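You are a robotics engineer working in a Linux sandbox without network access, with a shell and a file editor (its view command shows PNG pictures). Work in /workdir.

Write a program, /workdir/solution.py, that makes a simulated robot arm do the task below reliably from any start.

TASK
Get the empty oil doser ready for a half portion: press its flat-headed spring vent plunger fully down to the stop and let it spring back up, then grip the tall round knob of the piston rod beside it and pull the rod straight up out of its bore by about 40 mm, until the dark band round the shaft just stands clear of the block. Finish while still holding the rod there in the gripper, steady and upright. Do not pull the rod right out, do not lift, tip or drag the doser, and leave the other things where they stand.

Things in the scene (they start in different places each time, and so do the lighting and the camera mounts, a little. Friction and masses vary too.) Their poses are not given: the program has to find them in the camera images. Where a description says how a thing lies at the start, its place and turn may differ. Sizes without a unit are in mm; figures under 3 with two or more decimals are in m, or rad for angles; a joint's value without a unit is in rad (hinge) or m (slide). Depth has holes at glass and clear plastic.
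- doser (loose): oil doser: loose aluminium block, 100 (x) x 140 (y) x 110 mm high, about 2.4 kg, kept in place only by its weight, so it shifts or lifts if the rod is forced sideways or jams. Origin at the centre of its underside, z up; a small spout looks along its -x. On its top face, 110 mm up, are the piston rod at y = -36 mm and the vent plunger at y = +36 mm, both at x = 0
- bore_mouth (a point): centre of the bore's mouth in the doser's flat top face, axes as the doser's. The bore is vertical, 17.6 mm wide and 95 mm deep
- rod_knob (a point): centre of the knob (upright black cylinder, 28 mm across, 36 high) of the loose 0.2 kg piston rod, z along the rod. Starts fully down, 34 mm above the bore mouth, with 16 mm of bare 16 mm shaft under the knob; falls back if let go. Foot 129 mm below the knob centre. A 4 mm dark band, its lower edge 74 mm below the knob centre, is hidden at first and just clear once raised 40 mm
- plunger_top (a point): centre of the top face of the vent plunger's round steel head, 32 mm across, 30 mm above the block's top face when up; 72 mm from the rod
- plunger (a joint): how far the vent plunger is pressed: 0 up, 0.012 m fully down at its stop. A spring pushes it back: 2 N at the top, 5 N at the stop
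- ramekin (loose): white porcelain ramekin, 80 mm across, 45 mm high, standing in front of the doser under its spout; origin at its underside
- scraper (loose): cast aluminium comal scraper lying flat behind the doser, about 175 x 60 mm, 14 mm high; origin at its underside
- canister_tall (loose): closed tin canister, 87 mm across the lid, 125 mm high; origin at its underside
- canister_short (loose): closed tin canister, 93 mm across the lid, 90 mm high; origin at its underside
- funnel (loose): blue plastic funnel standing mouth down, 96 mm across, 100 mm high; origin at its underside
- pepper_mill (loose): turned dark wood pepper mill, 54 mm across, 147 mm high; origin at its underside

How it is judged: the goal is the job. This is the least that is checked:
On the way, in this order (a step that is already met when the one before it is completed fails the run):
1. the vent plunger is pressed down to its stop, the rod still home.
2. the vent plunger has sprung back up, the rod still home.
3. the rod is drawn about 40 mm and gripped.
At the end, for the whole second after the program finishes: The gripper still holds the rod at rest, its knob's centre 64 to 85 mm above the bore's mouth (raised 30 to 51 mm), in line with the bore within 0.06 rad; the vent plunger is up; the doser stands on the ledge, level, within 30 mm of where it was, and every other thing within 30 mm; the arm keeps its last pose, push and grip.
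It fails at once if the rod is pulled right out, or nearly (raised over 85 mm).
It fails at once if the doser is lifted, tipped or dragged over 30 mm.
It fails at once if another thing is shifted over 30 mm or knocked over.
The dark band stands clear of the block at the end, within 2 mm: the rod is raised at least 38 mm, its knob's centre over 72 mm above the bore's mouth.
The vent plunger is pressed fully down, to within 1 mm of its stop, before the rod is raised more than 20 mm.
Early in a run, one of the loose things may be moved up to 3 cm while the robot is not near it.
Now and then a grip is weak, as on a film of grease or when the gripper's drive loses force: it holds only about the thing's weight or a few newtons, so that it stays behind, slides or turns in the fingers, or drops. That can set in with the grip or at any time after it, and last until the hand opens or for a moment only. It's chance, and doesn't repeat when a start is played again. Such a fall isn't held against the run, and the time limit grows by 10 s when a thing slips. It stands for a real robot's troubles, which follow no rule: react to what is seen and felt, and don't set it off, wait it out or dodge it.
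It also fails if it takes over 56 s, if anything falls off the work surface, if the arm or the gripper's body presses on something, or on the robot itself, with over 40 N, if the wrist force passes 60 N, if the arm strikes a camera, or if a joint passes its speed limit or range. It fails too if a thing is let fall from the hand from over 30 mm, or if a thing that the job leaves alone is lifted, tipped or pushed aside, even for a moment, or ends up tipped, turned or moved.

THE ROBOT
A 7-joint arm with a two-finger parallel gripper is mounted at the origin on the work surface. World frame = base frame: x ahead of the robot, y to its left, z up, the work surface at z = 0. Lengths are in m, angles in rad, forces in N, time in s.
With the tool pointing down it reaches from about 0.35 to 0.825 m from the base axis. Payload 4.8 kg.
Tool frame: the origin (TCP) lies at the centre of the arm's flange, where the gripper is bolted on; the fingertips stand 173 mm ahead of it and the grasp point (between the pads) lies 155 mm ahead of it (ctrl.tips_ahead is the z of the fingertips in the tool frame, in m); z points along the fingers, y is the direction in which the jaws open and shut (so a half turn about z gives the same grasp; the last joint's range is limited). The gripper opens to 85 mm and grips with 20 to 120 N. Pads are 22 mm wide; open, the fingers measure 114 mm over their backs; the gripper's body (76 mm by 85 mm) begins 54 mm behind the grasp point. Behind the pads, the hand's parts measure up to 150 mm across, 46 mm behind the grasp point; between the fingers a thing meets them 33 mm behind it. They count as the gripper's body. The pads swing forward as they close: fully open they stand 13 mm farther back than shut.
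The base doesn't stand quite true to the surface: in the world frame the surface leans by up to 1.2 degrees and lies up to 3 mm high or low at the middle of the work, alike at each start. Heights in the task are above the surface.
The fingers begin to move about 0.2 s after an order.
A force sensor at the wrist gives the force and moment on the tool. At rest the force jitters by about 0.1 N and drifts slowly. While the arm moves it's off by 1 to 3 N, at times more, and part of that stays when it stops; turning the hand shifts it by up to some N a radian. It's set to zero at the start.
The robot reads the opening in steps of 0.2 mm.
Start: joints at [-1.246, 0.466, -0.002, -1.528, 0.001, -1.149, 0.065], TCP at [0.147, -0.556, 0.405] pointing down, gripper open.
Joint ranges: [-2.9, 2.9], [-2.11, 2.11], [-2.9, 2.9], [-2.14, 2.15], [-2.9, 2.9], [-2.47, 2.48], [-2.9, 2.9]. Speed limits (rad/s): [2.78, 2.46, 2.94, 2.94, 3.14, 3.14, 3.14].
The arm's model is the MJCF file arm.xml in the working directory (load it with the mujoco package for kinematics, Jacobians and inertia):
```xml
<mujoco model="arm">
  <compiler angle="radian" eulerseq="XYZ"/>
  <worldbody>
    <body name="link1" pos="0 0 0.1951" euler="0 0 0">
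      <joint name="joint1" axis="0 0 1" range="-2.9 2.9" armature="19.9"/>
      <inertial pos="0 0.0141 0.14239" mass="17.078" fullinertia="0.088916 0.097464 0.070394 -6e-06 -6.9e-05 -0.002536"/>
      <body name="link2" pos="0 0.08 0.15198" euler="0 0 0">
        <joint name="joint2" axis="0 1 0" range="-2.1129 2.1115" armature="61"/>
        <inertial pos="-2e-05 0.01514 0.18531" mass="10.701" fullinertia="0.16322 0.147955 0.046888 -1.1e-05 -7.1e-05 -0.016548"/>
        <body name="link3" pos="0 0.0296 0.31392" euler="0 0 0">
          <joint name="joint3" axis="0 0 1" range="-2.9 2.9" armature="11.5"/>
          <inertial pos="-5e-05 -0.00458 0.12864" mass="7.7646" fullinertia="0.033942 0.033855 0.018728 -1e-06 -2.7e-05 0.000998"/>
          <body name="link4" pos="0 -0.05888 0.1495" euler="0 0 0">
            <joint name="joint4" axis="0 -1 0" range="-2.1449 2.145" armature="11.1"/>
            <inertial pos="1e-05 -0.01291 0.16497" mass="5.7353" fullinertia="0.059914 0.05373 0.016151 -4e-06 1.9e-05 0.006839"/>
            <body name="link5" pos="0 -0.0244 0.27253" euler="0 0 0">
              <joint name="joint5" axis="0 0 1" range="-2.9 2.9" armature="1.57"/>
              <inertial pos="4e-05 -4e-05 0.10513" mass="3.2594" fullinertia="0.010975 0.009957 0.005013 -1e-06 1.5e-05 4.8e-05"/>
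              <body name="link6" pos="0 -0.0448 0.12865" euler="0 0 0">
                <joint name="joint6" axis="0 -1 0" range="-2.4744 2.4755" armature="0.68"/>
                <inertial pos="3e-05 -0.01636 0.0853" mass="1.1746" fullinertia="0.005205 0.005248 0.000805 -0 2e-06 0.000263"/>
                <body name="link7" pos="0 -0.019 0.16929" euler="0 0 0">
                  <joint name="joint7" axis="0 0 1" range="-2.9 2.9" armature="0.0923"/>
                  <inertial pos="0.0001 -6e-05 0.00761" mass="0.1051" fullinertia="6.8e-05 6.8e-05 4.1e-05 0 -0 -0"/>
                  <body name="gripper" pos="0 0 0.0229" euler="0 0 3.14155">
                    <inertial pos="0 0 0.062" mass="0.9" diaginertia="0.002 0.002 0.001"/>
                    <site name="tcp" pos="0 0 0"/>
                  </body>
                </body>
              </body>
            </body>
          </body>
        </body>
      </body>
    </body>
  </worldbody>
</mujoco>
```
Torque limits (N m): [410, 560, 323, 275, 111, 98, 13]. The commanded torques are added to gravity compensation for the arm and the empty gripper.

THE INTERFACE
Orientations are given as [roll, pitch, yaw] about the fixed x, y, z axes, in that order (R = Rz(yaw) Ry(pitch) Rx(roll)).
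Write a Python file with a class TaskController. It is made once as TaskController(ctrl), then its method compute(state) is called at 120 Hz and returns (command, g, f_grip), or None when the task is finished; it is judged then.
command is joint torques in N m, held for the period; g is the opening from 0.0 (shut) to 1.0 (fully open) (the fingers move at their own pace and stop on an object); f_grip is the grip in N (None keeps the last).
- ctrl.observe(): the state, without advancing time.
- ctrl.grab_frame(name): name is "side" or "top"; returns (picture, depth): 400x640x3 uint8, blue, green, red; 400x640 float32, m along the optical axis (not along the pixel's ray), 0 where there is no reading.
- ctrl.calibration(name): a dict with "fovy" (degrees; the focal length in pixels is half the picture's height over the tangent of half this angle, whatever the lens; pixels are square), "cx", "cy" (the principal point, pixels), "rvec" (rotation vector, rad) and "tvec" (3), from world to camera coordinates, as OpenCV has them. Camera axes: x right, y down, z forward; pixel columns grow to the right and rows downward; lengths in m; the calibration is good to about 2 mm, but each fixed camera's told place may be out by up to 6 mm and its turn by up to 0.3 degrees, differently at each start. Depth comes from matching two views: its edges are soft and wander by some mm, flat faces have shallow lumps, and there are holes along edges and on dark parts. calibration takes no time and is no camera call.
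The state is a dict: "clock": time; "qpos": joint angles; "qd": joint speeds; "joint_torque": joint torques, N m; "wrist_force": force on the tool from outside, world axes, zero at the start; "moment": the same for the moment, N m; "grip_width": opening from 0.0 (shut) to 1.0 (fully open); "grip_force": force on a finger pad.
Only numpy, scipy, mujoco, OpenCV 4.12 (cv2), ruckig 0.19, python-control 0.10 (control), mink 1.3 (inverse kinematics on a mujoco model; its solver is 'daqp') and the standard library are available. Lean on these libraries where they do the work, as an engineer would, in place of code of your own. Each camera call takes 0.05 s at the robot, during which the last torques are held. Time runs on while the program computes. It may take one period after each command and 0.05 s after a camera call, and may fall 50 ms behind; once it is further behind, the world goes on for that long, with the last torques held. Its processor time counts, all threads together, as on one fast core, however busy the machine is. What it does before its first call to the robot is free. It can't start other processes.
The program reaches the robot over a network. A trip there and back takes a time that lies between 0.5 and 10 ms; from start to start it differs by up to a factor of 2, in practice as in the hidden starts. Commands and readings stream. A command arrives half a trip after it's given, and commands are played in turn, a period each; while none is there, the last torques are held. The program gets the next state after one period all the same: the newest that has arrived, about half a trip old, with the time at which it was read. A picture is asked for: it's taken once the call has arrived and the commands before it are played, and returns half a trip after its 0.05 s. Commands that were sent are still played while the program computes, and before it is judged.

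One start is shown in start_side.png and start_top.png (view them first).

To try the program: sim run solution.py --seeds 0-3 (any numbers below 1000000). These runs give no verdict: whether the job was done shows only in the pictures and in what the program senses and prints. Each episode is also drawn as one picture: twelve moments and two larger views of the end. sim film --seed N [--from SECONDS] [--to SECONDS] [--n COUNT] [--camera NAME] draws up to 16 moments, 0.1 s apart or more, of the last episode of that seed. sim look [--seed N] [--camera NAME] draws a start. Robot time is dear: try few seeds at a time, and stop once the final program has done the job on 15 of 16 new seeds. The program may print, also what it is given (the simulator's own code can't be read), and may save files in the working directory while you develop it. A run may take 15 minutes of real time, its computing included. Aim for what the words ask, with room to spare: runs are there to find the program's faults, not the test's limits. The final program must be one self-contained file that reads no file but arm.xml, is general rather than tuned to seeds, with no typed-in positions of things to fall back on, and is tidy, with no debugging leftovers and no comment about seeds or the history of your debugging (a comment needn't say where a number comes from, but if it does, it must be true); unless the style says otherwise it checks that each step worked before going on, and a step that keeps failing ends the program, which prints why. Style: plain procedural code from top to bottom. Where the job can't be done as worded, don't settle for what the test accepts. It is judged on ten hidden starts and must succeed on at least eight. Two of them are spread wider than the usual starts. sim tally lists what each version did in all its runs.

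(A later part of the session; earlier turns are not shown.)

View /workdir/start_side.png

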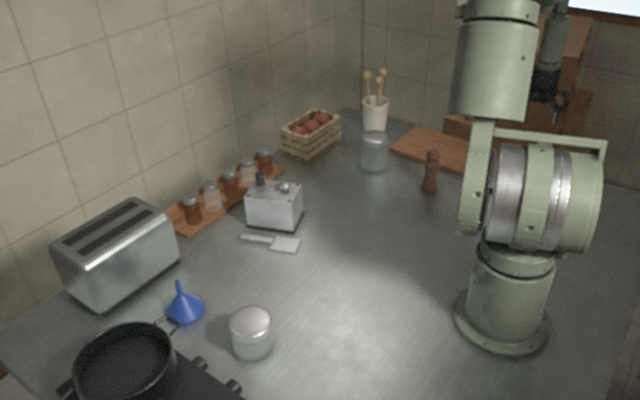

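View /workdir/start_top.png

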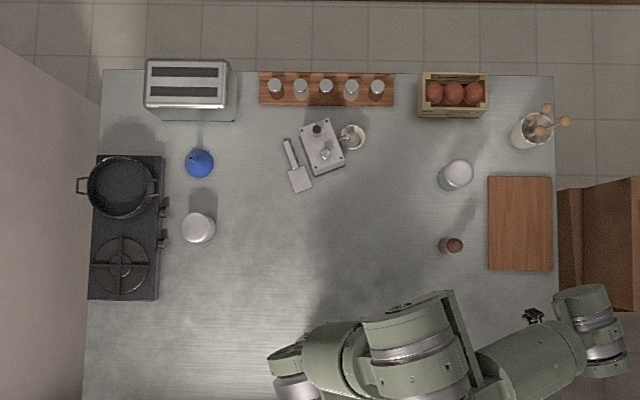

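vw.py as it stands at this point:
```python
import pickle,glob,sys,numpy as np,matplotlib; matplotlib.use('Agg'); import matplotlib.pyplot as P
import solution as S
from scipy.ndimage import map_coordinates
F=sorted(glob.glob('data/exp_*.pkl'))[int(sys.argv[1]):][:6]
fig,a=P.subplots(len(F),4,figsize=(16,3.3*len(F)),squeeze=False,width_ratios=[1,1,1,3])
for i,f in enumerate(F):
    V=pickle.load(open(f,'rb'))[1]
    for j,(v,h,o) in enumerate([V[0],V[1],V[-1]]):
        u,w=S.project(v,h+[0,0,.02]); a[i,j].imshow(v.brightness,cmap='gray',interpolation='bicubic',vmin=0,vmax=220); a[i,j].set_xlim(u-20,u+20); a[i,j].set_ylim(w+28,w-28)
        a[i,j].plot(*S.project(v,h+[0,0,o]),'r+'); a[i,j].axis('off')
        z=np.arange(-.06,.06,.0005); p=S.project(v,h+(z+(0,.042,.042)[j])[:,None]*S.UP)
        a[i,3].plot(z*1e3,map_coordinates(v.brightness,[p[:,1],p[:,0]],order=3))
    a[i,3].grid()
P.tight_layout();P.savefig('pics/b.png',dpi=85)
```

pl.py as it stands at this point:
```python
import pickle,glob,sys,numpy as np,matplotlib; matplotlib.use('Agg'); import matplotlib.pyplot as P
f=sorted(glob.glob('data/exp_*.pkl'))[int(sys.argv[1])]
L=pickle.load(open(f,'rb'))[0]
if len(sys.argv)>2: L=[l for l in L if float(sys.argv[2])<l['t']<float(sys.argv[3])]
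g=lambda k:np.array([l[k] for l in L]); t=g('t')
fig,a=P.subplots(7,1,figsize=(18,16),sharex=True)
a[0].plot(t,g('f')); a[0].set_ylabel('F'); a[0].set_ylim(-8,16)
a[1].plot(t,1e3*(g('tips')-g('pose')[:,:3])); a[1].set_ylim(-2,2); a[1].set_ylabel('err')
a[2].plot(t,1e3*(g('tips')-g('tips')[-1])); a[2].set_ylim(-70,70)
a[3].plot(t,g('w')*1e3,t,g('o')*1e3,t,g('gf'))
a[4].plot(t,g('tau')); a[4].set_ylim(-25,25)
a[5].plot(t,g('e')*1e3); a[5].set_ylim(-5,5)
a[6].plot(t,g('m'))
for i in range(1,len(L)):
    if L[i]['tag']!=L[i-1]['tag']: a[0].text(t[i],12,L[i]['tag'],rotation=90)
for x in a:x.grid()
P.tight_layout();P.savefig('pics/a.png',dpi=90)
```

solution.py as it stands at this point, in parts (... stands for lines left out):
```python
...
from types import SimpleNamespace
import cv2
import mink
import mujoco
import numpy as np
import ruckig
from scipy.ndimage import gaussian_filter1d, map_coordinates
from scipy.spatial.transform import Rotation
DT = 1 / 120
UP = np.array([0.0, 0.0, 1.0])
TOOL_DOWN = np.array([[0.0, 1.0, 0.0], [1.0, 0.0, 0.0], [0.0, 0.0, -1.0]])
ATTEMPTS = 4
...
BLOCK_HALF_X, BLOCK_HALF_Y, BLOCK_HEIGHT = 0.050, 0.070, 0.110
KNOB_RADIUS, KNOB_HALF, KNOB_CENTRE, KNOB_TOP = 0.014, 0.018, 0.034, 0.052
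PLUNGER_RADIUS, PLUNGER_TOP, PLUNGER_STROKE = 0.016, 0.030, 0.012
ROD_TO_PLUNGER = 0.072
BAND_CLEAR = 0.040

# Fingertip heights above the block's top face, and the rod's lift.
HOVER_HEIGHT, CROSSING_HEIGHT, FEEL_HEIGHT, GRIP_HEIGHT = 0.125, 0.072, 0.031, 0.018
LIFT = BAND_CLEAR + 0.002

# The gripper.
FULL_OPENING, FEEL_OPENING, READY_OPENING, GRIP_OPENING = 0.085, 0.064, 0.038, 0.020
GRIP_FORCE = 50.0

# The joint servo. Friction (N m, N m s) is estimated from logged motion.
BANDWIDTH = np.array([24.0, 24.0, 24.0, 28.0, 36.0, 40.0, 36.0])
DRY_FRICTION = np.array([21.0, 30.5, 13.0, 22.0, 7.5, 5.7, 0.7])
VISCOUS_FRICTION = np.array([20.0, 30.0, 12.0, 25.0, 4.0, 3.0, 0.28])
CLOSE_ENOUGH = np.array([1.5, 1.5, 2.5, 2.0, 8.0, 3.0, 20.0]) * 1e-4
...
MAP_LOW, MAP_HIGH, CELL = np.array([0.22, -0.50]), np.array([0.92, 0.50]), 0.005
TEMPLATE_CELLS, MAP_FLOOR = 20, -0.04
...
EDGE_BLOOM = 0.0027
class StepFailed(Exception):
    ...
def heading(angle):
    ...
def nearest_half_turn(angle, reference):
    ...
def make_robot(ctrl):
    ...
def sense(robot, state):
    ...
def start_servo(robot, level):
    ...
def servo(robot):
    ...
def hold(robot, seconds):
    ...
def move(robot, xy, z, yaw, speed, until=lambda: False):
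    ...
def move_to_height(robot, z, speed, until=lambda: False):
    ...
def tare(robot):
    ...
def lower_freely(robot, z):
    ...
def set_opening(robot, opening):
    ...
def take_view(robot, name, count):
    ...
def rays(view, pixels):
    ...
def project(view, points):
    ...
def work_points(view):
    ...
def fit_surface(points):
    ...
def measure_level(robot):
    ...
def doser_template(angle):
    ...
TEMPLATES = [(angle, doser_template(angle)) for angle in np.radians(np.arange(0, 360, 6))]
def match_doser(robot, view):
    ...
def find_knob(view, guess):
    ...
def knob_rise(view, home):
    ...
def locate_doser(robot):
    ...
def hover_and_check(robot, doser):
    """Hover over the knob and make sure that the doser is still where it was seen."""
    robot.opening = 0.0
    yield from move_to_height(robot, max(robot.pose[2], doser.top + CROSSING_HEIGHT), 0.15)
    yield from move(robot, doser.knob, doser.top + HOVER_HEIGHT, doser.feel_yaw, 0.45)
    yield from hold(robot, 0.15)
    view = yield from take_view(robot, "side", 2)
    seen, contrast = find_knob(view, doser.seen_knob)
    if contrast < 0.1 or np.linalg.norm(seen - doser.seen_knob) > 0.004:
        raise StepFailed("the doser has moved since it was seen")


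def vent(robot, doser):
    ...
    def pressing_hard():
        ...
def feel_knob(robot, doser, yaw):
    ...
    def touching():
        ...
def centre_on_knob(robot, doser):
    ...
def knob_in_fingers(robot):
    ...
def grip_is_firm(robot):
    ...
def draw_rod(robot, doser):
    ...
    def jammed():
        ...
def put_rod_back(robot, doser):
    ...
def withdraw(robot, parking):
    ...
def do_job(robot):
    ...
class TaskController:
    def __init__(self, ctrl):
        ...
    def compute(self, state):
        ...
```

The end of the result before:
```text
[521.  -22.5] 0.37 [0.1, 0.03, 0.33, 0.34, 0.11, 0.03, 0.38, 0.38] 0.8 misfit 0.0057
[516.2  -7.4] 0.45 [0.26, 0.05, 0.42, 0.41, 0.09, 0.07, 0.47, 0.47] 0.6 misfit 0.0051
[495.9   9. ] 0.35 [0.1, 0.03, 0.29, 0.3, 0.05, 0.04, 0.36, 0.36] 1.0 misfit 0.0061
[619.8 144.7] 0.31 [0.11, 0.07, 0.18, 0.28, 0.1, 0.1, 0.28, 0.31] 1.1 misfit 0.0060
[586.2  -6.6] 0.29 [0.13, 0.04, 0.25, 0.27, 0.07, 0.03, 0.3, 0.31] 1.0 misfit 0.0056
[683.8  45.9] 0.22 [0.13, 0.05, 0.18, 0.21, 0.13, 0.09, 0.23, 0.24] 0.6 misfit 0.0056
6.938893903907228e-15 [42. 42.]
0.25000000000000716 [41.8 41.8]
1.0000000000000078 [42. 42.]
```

```bash
cd /workdir; cat solution.py wrap.py > dev.py; sim run dev.py --seeds 10-15 | grep -v drawn,; python3 vw.py -6
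```

View /workdir/pics/b.png

```text
seed 10: ran (29.54 s, 0.08 s of it while the program computed)
  peaks (forces smoothed over 0.04 s; joint_speed as a share of its limit): {'wrist_N': 11.74, 'joint_speed': 0.51}
  printed:
      find [687.2 -49.4 145.5] 0.61
      find [692.  -41.8 149.7] 0.27
      knob [ 0.6896 -0.0456] plunger [-0.062  0.036]
      find [692.  -41.8 149.7] 0.24
    plunger pressed 12.1 mm, sprang back 12.2 mm
      top shift 0.4
      find [692.  -41.8 149.7] 0.24
      feel shift 8.0
      feel shift 2.9
      rise -0.75
      rise 41.25
      rise 41.25
    rod drawn 42.0 mm and held
    data/exp_1799218016241.pkl
seed 11: ran (29.78 s, 0.12 s of it while the program computed)
  peaks (forces smoothed over 0.04 s; joint_speed as a share of its limit): {'wrist_N': 14.41, 'joint_speed': 0.51}
  printed:
      find [525.4  33.5 144. ] 0.54
      find [534.6  41.5 153.9] 0.20
      knob [0.53   0.0375] plunger [-0.022  0.068]
      find [532.2  42.4 153.9] 0.29
    plunger pressed 12.1 mm, sprang back 12.2 mm
      top shift -2.7
      find [532.2  42.4 153.9] 0.29
      feel shift 4.0
      feel shift 3.1
      rise -0.50
      rise 41.00
      rise 41.00
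    rod drawn 41.5 mm and held
    data/exp_1799218016282.pkl
seed 12: ran (29.78 s, 0.17 s of it while the program computed)
  peaks (forces smoothed over 0.04 s; joint_speed as a share of its limit): {'wrist_N': 15.5, 'joint_speed': 0.51}
  printed:
      find [536.5 134.7 141.5] 0.62
      find [535.9 135.4 148.6] 0.34
      knob [0.5362 0.135 ] plunger [ 0.068 -0.022]
      find [536.4 135.8 148.6] 0.34
    plunger pressed 12.0 mm, sprang back 12.3 mm
      top shift -0.3
      find [535.9 135.4 148.6] 0.34
      feel shift 4.1
      feel shift 4.0
      rise 0.75
      rise 42.50
      rise 42.50
    rod drawn 41.8 mm and held
    data/exp_1799218014659.pkl
seed 13: ran (29.41 s, 0.06 s of it while the program computed)
  peaks (forces smoothed over 0.04 s; joint_speed as a share of its limit): {'wrist_N': 12.55, 'joint_speed': 0.51}
  printed:
      find [654.7 113.5 160.1] 0.44
      find [646.1 111.3 145.7] 0.33
      knob [0.6504 0.1124] plunger [-0.062  0.036]
      find [646.9 110.5 145.7] 0.30
    plunger pressed 12.0 mm, sprang back 12.1 mm
      top shift -6.3
      find [646.9 110.5 145.7] 0.30
      feel shift 2.1
      feel shift 1.8
      rise -1.50
      rise 40.50
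      rise 40.50
    rod drawn 42.0 mm and held
    data/exp_1799218015216.pkl
seed 14: ran (29.26 s, 0.05 s of it while the program computed)
  peaks (forces smoothed over 0.04 s; joint_speed as a share of its limit): {'wrist_N': 13.35, 'joint_speed': 0.51}
  printed:
      find [605.1 -76.1 144.4] 0.44
      find [602.2 -73.6 148. ] 0.25
      knob [ 0.6037 -0.0749] plunger [0.066 0.029]
      find [603.  -74.6 148. ] 0.20
    plunger pressed 12.1 mm, sprang back 12.2 mm
      top shift -0.1
      find [602.4 -75.  148. ] 0.20
      feel shift 0.1
      feel shift 6.6
      rise 1.00
      rise 42.50
      rise 42.25
    rod drawn 41.3 mm and held
    data/exp_1799218071405.pkl
seed 15: ran (28.57 s, 0.07 s of it while the program computed)
  peaks (forces smoothed over 0.04 s; joint_speed as a share of its limit): {'wrist_N': 12.19, 'joint_speed': 0.51}
  printed:
      find [661.4  41.8 155. ] 0.41
      find [665.6  39.1 142.1] 0.27
      knob [0.6635 0.0405] plunger [-0.07   0.015]
      find [666.4  38.2 142.1] 0.26
    plunger pressed 12.0 mm, sprang back 12.1 mm
      top shift -0.2
      find [665.9  37.8 142.1] 0.26
      feel shift -0.8
      feel shift -1.6
      rise 0.00
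      rise 42.00
      rise 42.00
    rod drawn 42.0 mm and held
    data/exp_1799218071044.pkl
6 run
```

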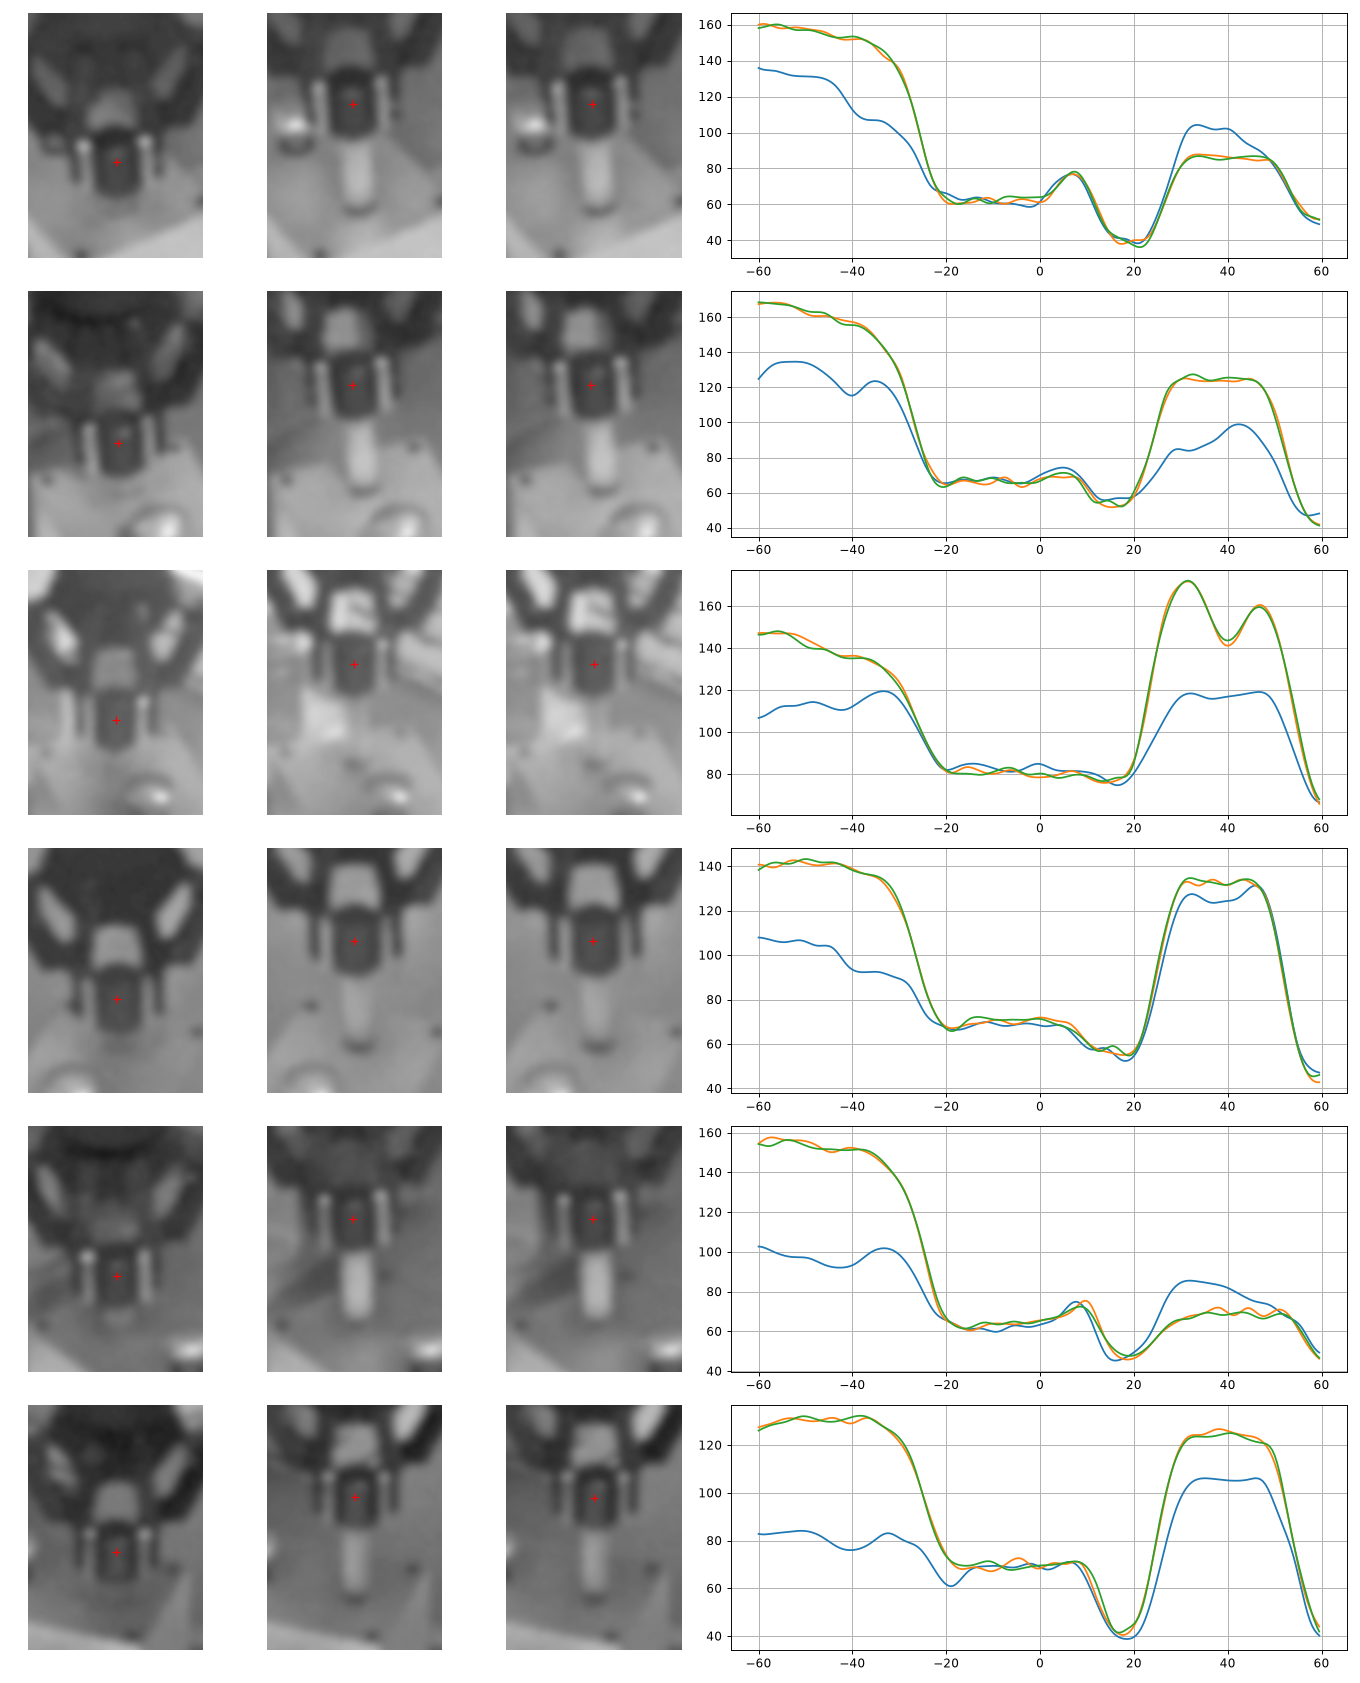

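```bash
cd /workdir; python3 - <<'E'
s=open('solution.py').read()
def R(a,b):
    global s
    assert s.count(a)==1,a
    s=s.replace(a,b)
R('BAND_CLEAR + 0.002','BAND_CLEAR + 0.0025')
R('''> 0.004:
        raise StepFailed("the doser has moved since it was seen")
''','''> 0.006:
        raise StepFailed("the doser has moved since it was seen")
    doser.seen_knob = seen
''')
open('solution.py','w').write(s)
E
cat > inj.py <<'E'

_TC2=TaskController
_ld=locate_doser; NL=[0]
def locate_doser(r):
    d=yield from _ld(r); NL[0]+=1
    if NL[0]==1 and MODE=='A':
        for k in (d.knob,d.plunger,d.seen_knob): k[:2]+=[.02,.02]
    return d
class TaskController(_TC2):
    t0=None; z0=None
    def compute(s,st):
        r=s.robot; t=st['clock']; st=dict(st)
        if s.z0 is None and TAG[0]=='draw_rod' and st['grip_force']>30: s.z0=r.tips[2]
        if s.z0 and s.t0 is None and r.tips[2]>s.z0+(.012 if MODE=='A' else .033): s.t0=t
        if MODE=='A' and s.t0 and t<s.t0+.7: st['grip_force']=50.
        c=_TC2.compute(s,st)
        if c and s.t0 and t<s.t0+(.12 if MODE=='A' else .4): c=(c[0],(.0280 if MODE=='A' else .030)/.085,c[2])
        return c
E
for m in A B; do (cat solution.py wrap.py; echo "MODE='$m'"; cat inj.py) > inj$m.py; done; sim run injA.py --seeds 20; sim run injB.py --seeds 21; python3 pl.py -2 28 60; cp pics/a.png pics/c.png; python3 pl.py -1 22 60
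```

```text
seed 20: ran (41.57 s, 0.12 s of it while the program computed)
  peaks (forces smoothed over 0.04 s; joint_speed as a share of its limit): {'wrist_N': 20.6, 'joint_speed': 0.51}
  printed:
      find [427.7 -14.8 158.9] 0.71
      find [431.8  -6.4 148.5] 0.45
      knob [ 0.4298 -0.0106] plunger [ 0.072 -0.008]
      find [438.1  -1.9 148.5] 0.21
    3.3 s: the doser has moved since it was seen
      find [427.7 -14.8 158.7] 0.71
      find [431.8  -6.4 148.5] 0.45
      knob [ 0.4298 -0.0106] plunger [ 0.072 -0.008]
      find [431.8  -6.4 148.5] 0.45
    plunger pressed 12.0 mm, sprang back 12.2 mm
      top shift -6.9
      find [431.8  -6.4 148.5] 0.46
      feel shift -1.6
      feel shift 1.0
      rise 0.75
      rise 25.50
    32.6 s: the knob slipped in the fingers; the rod is up 24.8 mm
      rise 0.25
      rise 42.25
      rise 42.25
    rod drawn 42.0 mm and held
    data/exp_1799218167324.pkl
seed 20 drawn, picture: /workdir/pics/film_17_20.png
1 run
seed 21: ran (35.19 s, 0.08 s of it while the program computed)
  peaks (forces smoothed over 0.04 s; joint_speed as a share of its limit): {'wrist_N': 13.84, 'joint_speed': 0.51}
  printed:
      find [576.5 -43.2 155.4] 0.55
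      find [562.  -46.9 143.7] 0.34
      knob [ 0.5692 -0.0451] plunger [ 0.    -0.072]
      find [562.  -46.9 143.7] 0.32
    plunger pressed 12.1 mm, sprang back 12.3 mm
      top shift -2.5
      find [562.  -46.9 143.7] 0.32
      feel shift 4.3
      feel shift 2.9
      rise 1.25
    26.9 s: the grip gave way during the lift
      rise 0.75
      rise 43.00
      rise 43.00
    rod drawn 42.3 mm and held
    data/exp_1799218228907.pkl
seed 21 drawn, picture: /workdir/pics/film_18_21.png
1 run
```

View /workdir/pics/c.png

```bash
cd /workdir; sed -n '/^# -* steps/,$p' solution.py
```

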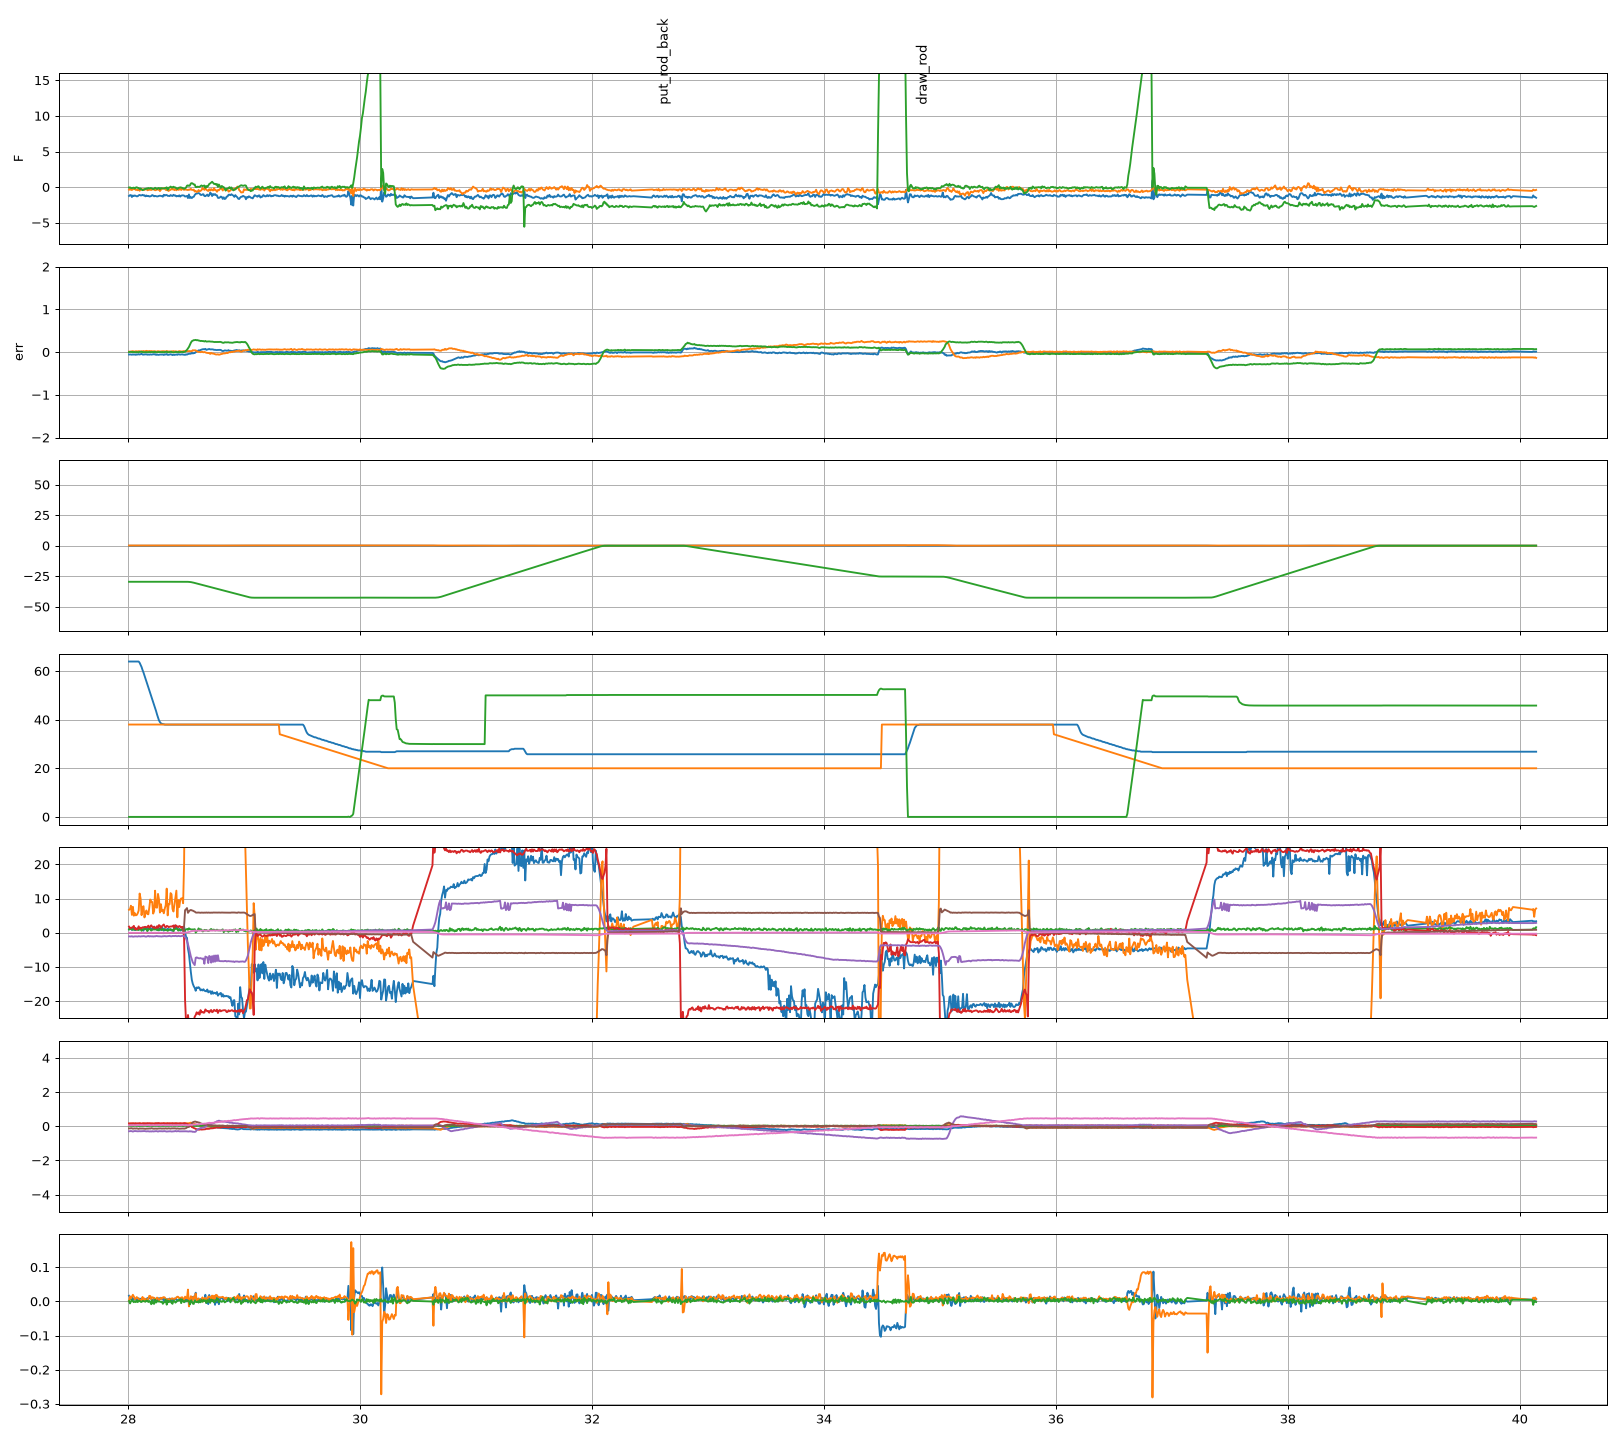

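```text
# ------------------------------------------------------------------ steps

def locate_doser(robot):
    """Find the knob and the plunger from both cameras, with the arm out of the way."""
    yield from hold(robot, 0.1)
    top = yield from take_view(robot, "top", 2)
    side = yield from take_view(robot, "side", 2)
    centre, angle, top_z, misfit = yield from match_doser(robot, top)
    if misfit > 0.012:
        raise StepFailed("nothing in the top view has the doser's shape")
    from_top, contrast = find_knob(top, np.r_[centre - ROD_TO_PLUNGER / 2 * heading(angle), top_z + KNOB_CENTRE])
    if contrast < 0.2:
        raise StepFailed("no dark knob shows on the doser")
    side_z = np.r_[centre, 1] @ fit_surface(work_points(side)) + BLOCK_HEIGHT
    from_side, contrast = find_knob(side, np.r_[from_top[:2], side_z + KNOB_CENTRE])
    if contrast < 0.1:
        raise StepFailed("the side view does not show the knob")
    knob = (from_top[:2] + from_side[:2]) / 2
    sight = knob - side.eye[:2]
    # The jaws grip across the side camera's line of sight, so that it sees the knob between them.
    feel_yaw = nearest_half_turn(np.arctan2(sight[1], sight[0]), -np.pi / 2)
    return SimpleNamespace(knob=knob, plunger=knob + ROD_TO_PLUNGER * heading(angle), top=(top_z + side_z) / 2,
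                           seen_knob=from_side, feel_yaw=feel_yaw, grip_yaw=feel_yaw - np.pi / 2)


def hover_and_check(robot, doser):
    """Hover over the knob and make sure that the doser is still where it was seen."""
    robot.opening = 0.0
    yield from move_to_height(robot, max(robot.pose[2], doser.top + CROSSING_HEIGHT), 0.15)
    yield from move(robot, doser.knob, doser.top + HOVER_HEIGHT, doser.feel_yaw, 0.45)
    yield from hold(robot, 0.15)
    view = yield from take_view(robot, "side", 2)
    seen, contrast = find_knob(view, doser.seen_knob)
    if contrast < 0.1 or np.linalg.norm(seen - doser.seen_knob) > 0.006:
        raise StepFailed("the doser has moved since it was seen")
    doser.seen_knob = seen


def vent(robot, doser):
    """Press the plunger to its stop and feel it follow the fingertips back up. Returns the block's felt height."""
    yield from set_opening(robot, 0.0)
    yield from move(robot, doser.plunger, doser.top + CROSSING_HEIGHT, doser.feel_yaw, 0.15)
    yield from lower_freely(robot, doser.top + PLUNGER_TOP + 0.016)
    zero = yield from tare(robot)

    def pressing_hard():
        return robot.force[2] - zero[2] > 9

    touch = yield from move_to_height(robot, doser.top + PLUNGER_TOP - 0.016, 0.015,
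                                      lambda: robot.pad_force > 0.5 or pressing_hard())
    if touch is None:
        raise StepFailed("the fingertips did not meet the plunger")
    yield from move_to_height(robot, touch[2] - PLUNGER_STROKE + 0.0015, 0.015, pressing_hard)
    stop = yield from move_to_height(robot, touch[2] - PLUNGER_STROKE - 0.003, 0.003, pressing_hard)
    if stop is None or abs(touch[2] - stop[2] - PLUNGER_STROKE) > 0.001:
        raise StepFailed("the plunger did not come to a stop after its full stroke")
    yield from hold(robot, 0.3)
    parted = yield from move_to_height(robot, touch[2] + 0.004, 0.015, lambda: robot.pad_force < 0.2)
    if parted is None or parted[2] < touch[2] - 0.001:
        raise StepFailed("the plunger did not spring back up")
    print(f"plunger pressed {(touch[2] - stop[2]) * 1000:.1f} mm, sprang back {(parted[2] - stop[2]) * 1000:.1f} mm")
    return stop[2] + PLUNGER_STROKE - PLUNGER_TOP


def feel_knob(robot, doser, yaw):
    """Touch the knob lightly with one pad, then the other, and centre doser.knob between the two places."""
    z, jaw = doser.top + FEEL_HEIGHT, heading(yaw)
    free_travel = FEEL_OPENING - 2 * KNOB_RADIUS
    yield from move(robot, doser.knob, z, yaw, 0.05)
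    zero = yield from tare(robot)

    def touching():
        return robot.pad_force > 0.6 or abs((robot.force - zero)[:2] @ jaw) > 5

    touches, start = [], doser.knob + 0.004 * jaw
    for direction in (jaw, -jaw):
        touch = yield from move(robot, start, z, yaw, 0.05, touching)
        if touch is None:
            touch = yield from move(robot, start + 0.032 * direction, z, yaw, 0.010, touching)
        if touch is None:
            raise StepFailed("the pads did not meet the knob")
        touches.append(touch[:2] @ jaw)
        yield from move(robot, robot.pose[:2] - 0.006 * direction, z, yaw, 0.06)
        start = touch[:2] - (free_travel - 0.002) * direction
    if not -0.002 < touches[0] - touches[1] - free_travel < 0.008:
        raise StepFailed("what the pads touched is not as wide as the knob")
    doser.knob = doser.knob + (np.mean(touches) - doser.knob @ jaw) * jaw
    yield from move(robot, doser.knob, z, yaw, 0.06)


def centre_on_knob(robot, doser):
    """Find the rod's axis by touch in two directions, so that the grip will not push the doser."""
    robot.opening = FEEL_OPENING
    yield from move(robot, doser.knob, doser.top + CROSSING_HEIGHT, doser.feel_yaw, 0.15)
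    yield from set_opening(robot, FEEL_OPENING)
    yield from lower_freely(robot, doser.top + FEEL_HEIGHT)
    yield from feel_knob(robot, doser, doser.feel_yaw)
    yield from feel_knob(robot, doser, doser.grip_yaw)


def knob_in_fingers(robot):
    return abs(robot.width - 2 * KNOB_RADIUS) < 0.003


def grip_is_firm(robot):
    return knob_in_fingers(robot) and robot.pad_force > GRIP_FORCE / 2


def draw_rod(robot, doser):
    """Grip the knob, lift it, and see that the rod has come along and stays."""
    yield from set_opening(robot, READY_OPENING)
    yield from lower_freely(robot, doser.top + GRIP_HEIGHT)
    zero = yield from tare(robot)
    for opening in np.arange(READY_OPENING - 0.004, GRIP_OPENING, -0.015 * DT):
        robot.opening = opening
        yield from servo(robot)
    yield from hold(robot, 0.2)
    if not grip_is_firm(robot):
        raise StepFailed("the grip on the knob is not firm")
    view = yield from take_view(robot, "side", 3)
    home = knob_rise(view, doser.seen_knob)

    def jammed():
        load = robot.force - zero
        return load[2] < -10 or np.linalg.norm(load[:2]) > 6

    stopped = yield from move_to_height(robot, doser.top + GRIP_HEIGHT + LIFT, 0.03,
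                                        lambda: jammed() or not grip_is_firm(robot))
    if stopped is not None:
        raise StepFailed("the rod jammed" if grip_is_firm(robot) else "the grip gave way during the lift")
    rises = []
    for pause in (0.2, 0.7):
        yield from hold(robot, pause)
        view = yield from take_view(robot, "side", 3)
        rises.append(knob_rise(view, doser.seen_knob) - home)
        yield from hold(robot, 0.05)
        if not grip_is_firm(robot):
            raise StepFailed("the grip gave way after the lift")
        if rises[-1] < max(BAND_CLEAR, rises[0] - 0.001):
            raise StepFailed(f"the knob slipped in the fingers; the rod is up {rises[-1] * 1000:.1f} mm")
    print(f"rod drawn {rises[-1] * 1000:.1f} mm and held")


def put_rod_back(robot, doser):
    """Lower the rod until it is home, if it is still between the fingers, and let go."""
    zero = yield from tare(robot)
    yield from move_to_height(robot, doser.top + GRIP_HEIGHT, 0.015,
                              lambda: robot.force[2] - zero[2] > 4 or not knob_in_fingers(robot))
    yield from set_opening(robot, READY_OPENING)


def withdraw(robot, parking):
    """Rise clear of the doser and go back to where the arm hides it from neither camera."""
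    yield from move_to_height(robot, max(robot.pose[2], parking[2]), 0.15)
    yield from move(robot, parking[:2], parking[2], parking[3], 0.45)


def do_job(robot):
    level = yield from measure_level(robot)
    start_servo(robot, level)
    parking = robot.pose

    felt_top = None
    for _ in range(ATTEMPTS):
        try:
            doser = yield from locate_doser(robot)
            if felt_top is None:
                yield from hover_and_check(robot, doser)
                felt_top = yield from vent(robot, doser)
            doser.top = felt_top
            yield from hover_and_check(robot, doser)
            yield from centre_on_knob(robot, doser)
            break
        except StepFailed as failure:
            print(f"{robot.state['clock']:.1f} s: {failure}")
            yield from withdraw(robot, parking)
    else:
        print("giving up: could not " + ("vent the doser" if felt_top is None else "centre on the knob"))
        return

    for _ in range(ATTEMPTS):
        try:
            yield from draw_rod(robot, doser)
            return
        except StepFailed as failure:
            print(f"{robot.state['clock']:.1f} s: {failure}")
            yield from put_rod_back(robot, doser)
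    print("giving up: could not draw the rod and hold it")


class TaskController:
    def __init__(self, ctrl):
        cv2.setNumThreads(1)
        self.robot = make_robot(ctrl)
        self.job = do_job(self.robot)

    def compute(self, state):
        sense(self.robot, state)
        try:
            return next(self.job, None)
        except StepFailed as failure:
            print(f"giving up: {failure}")
            return None
```

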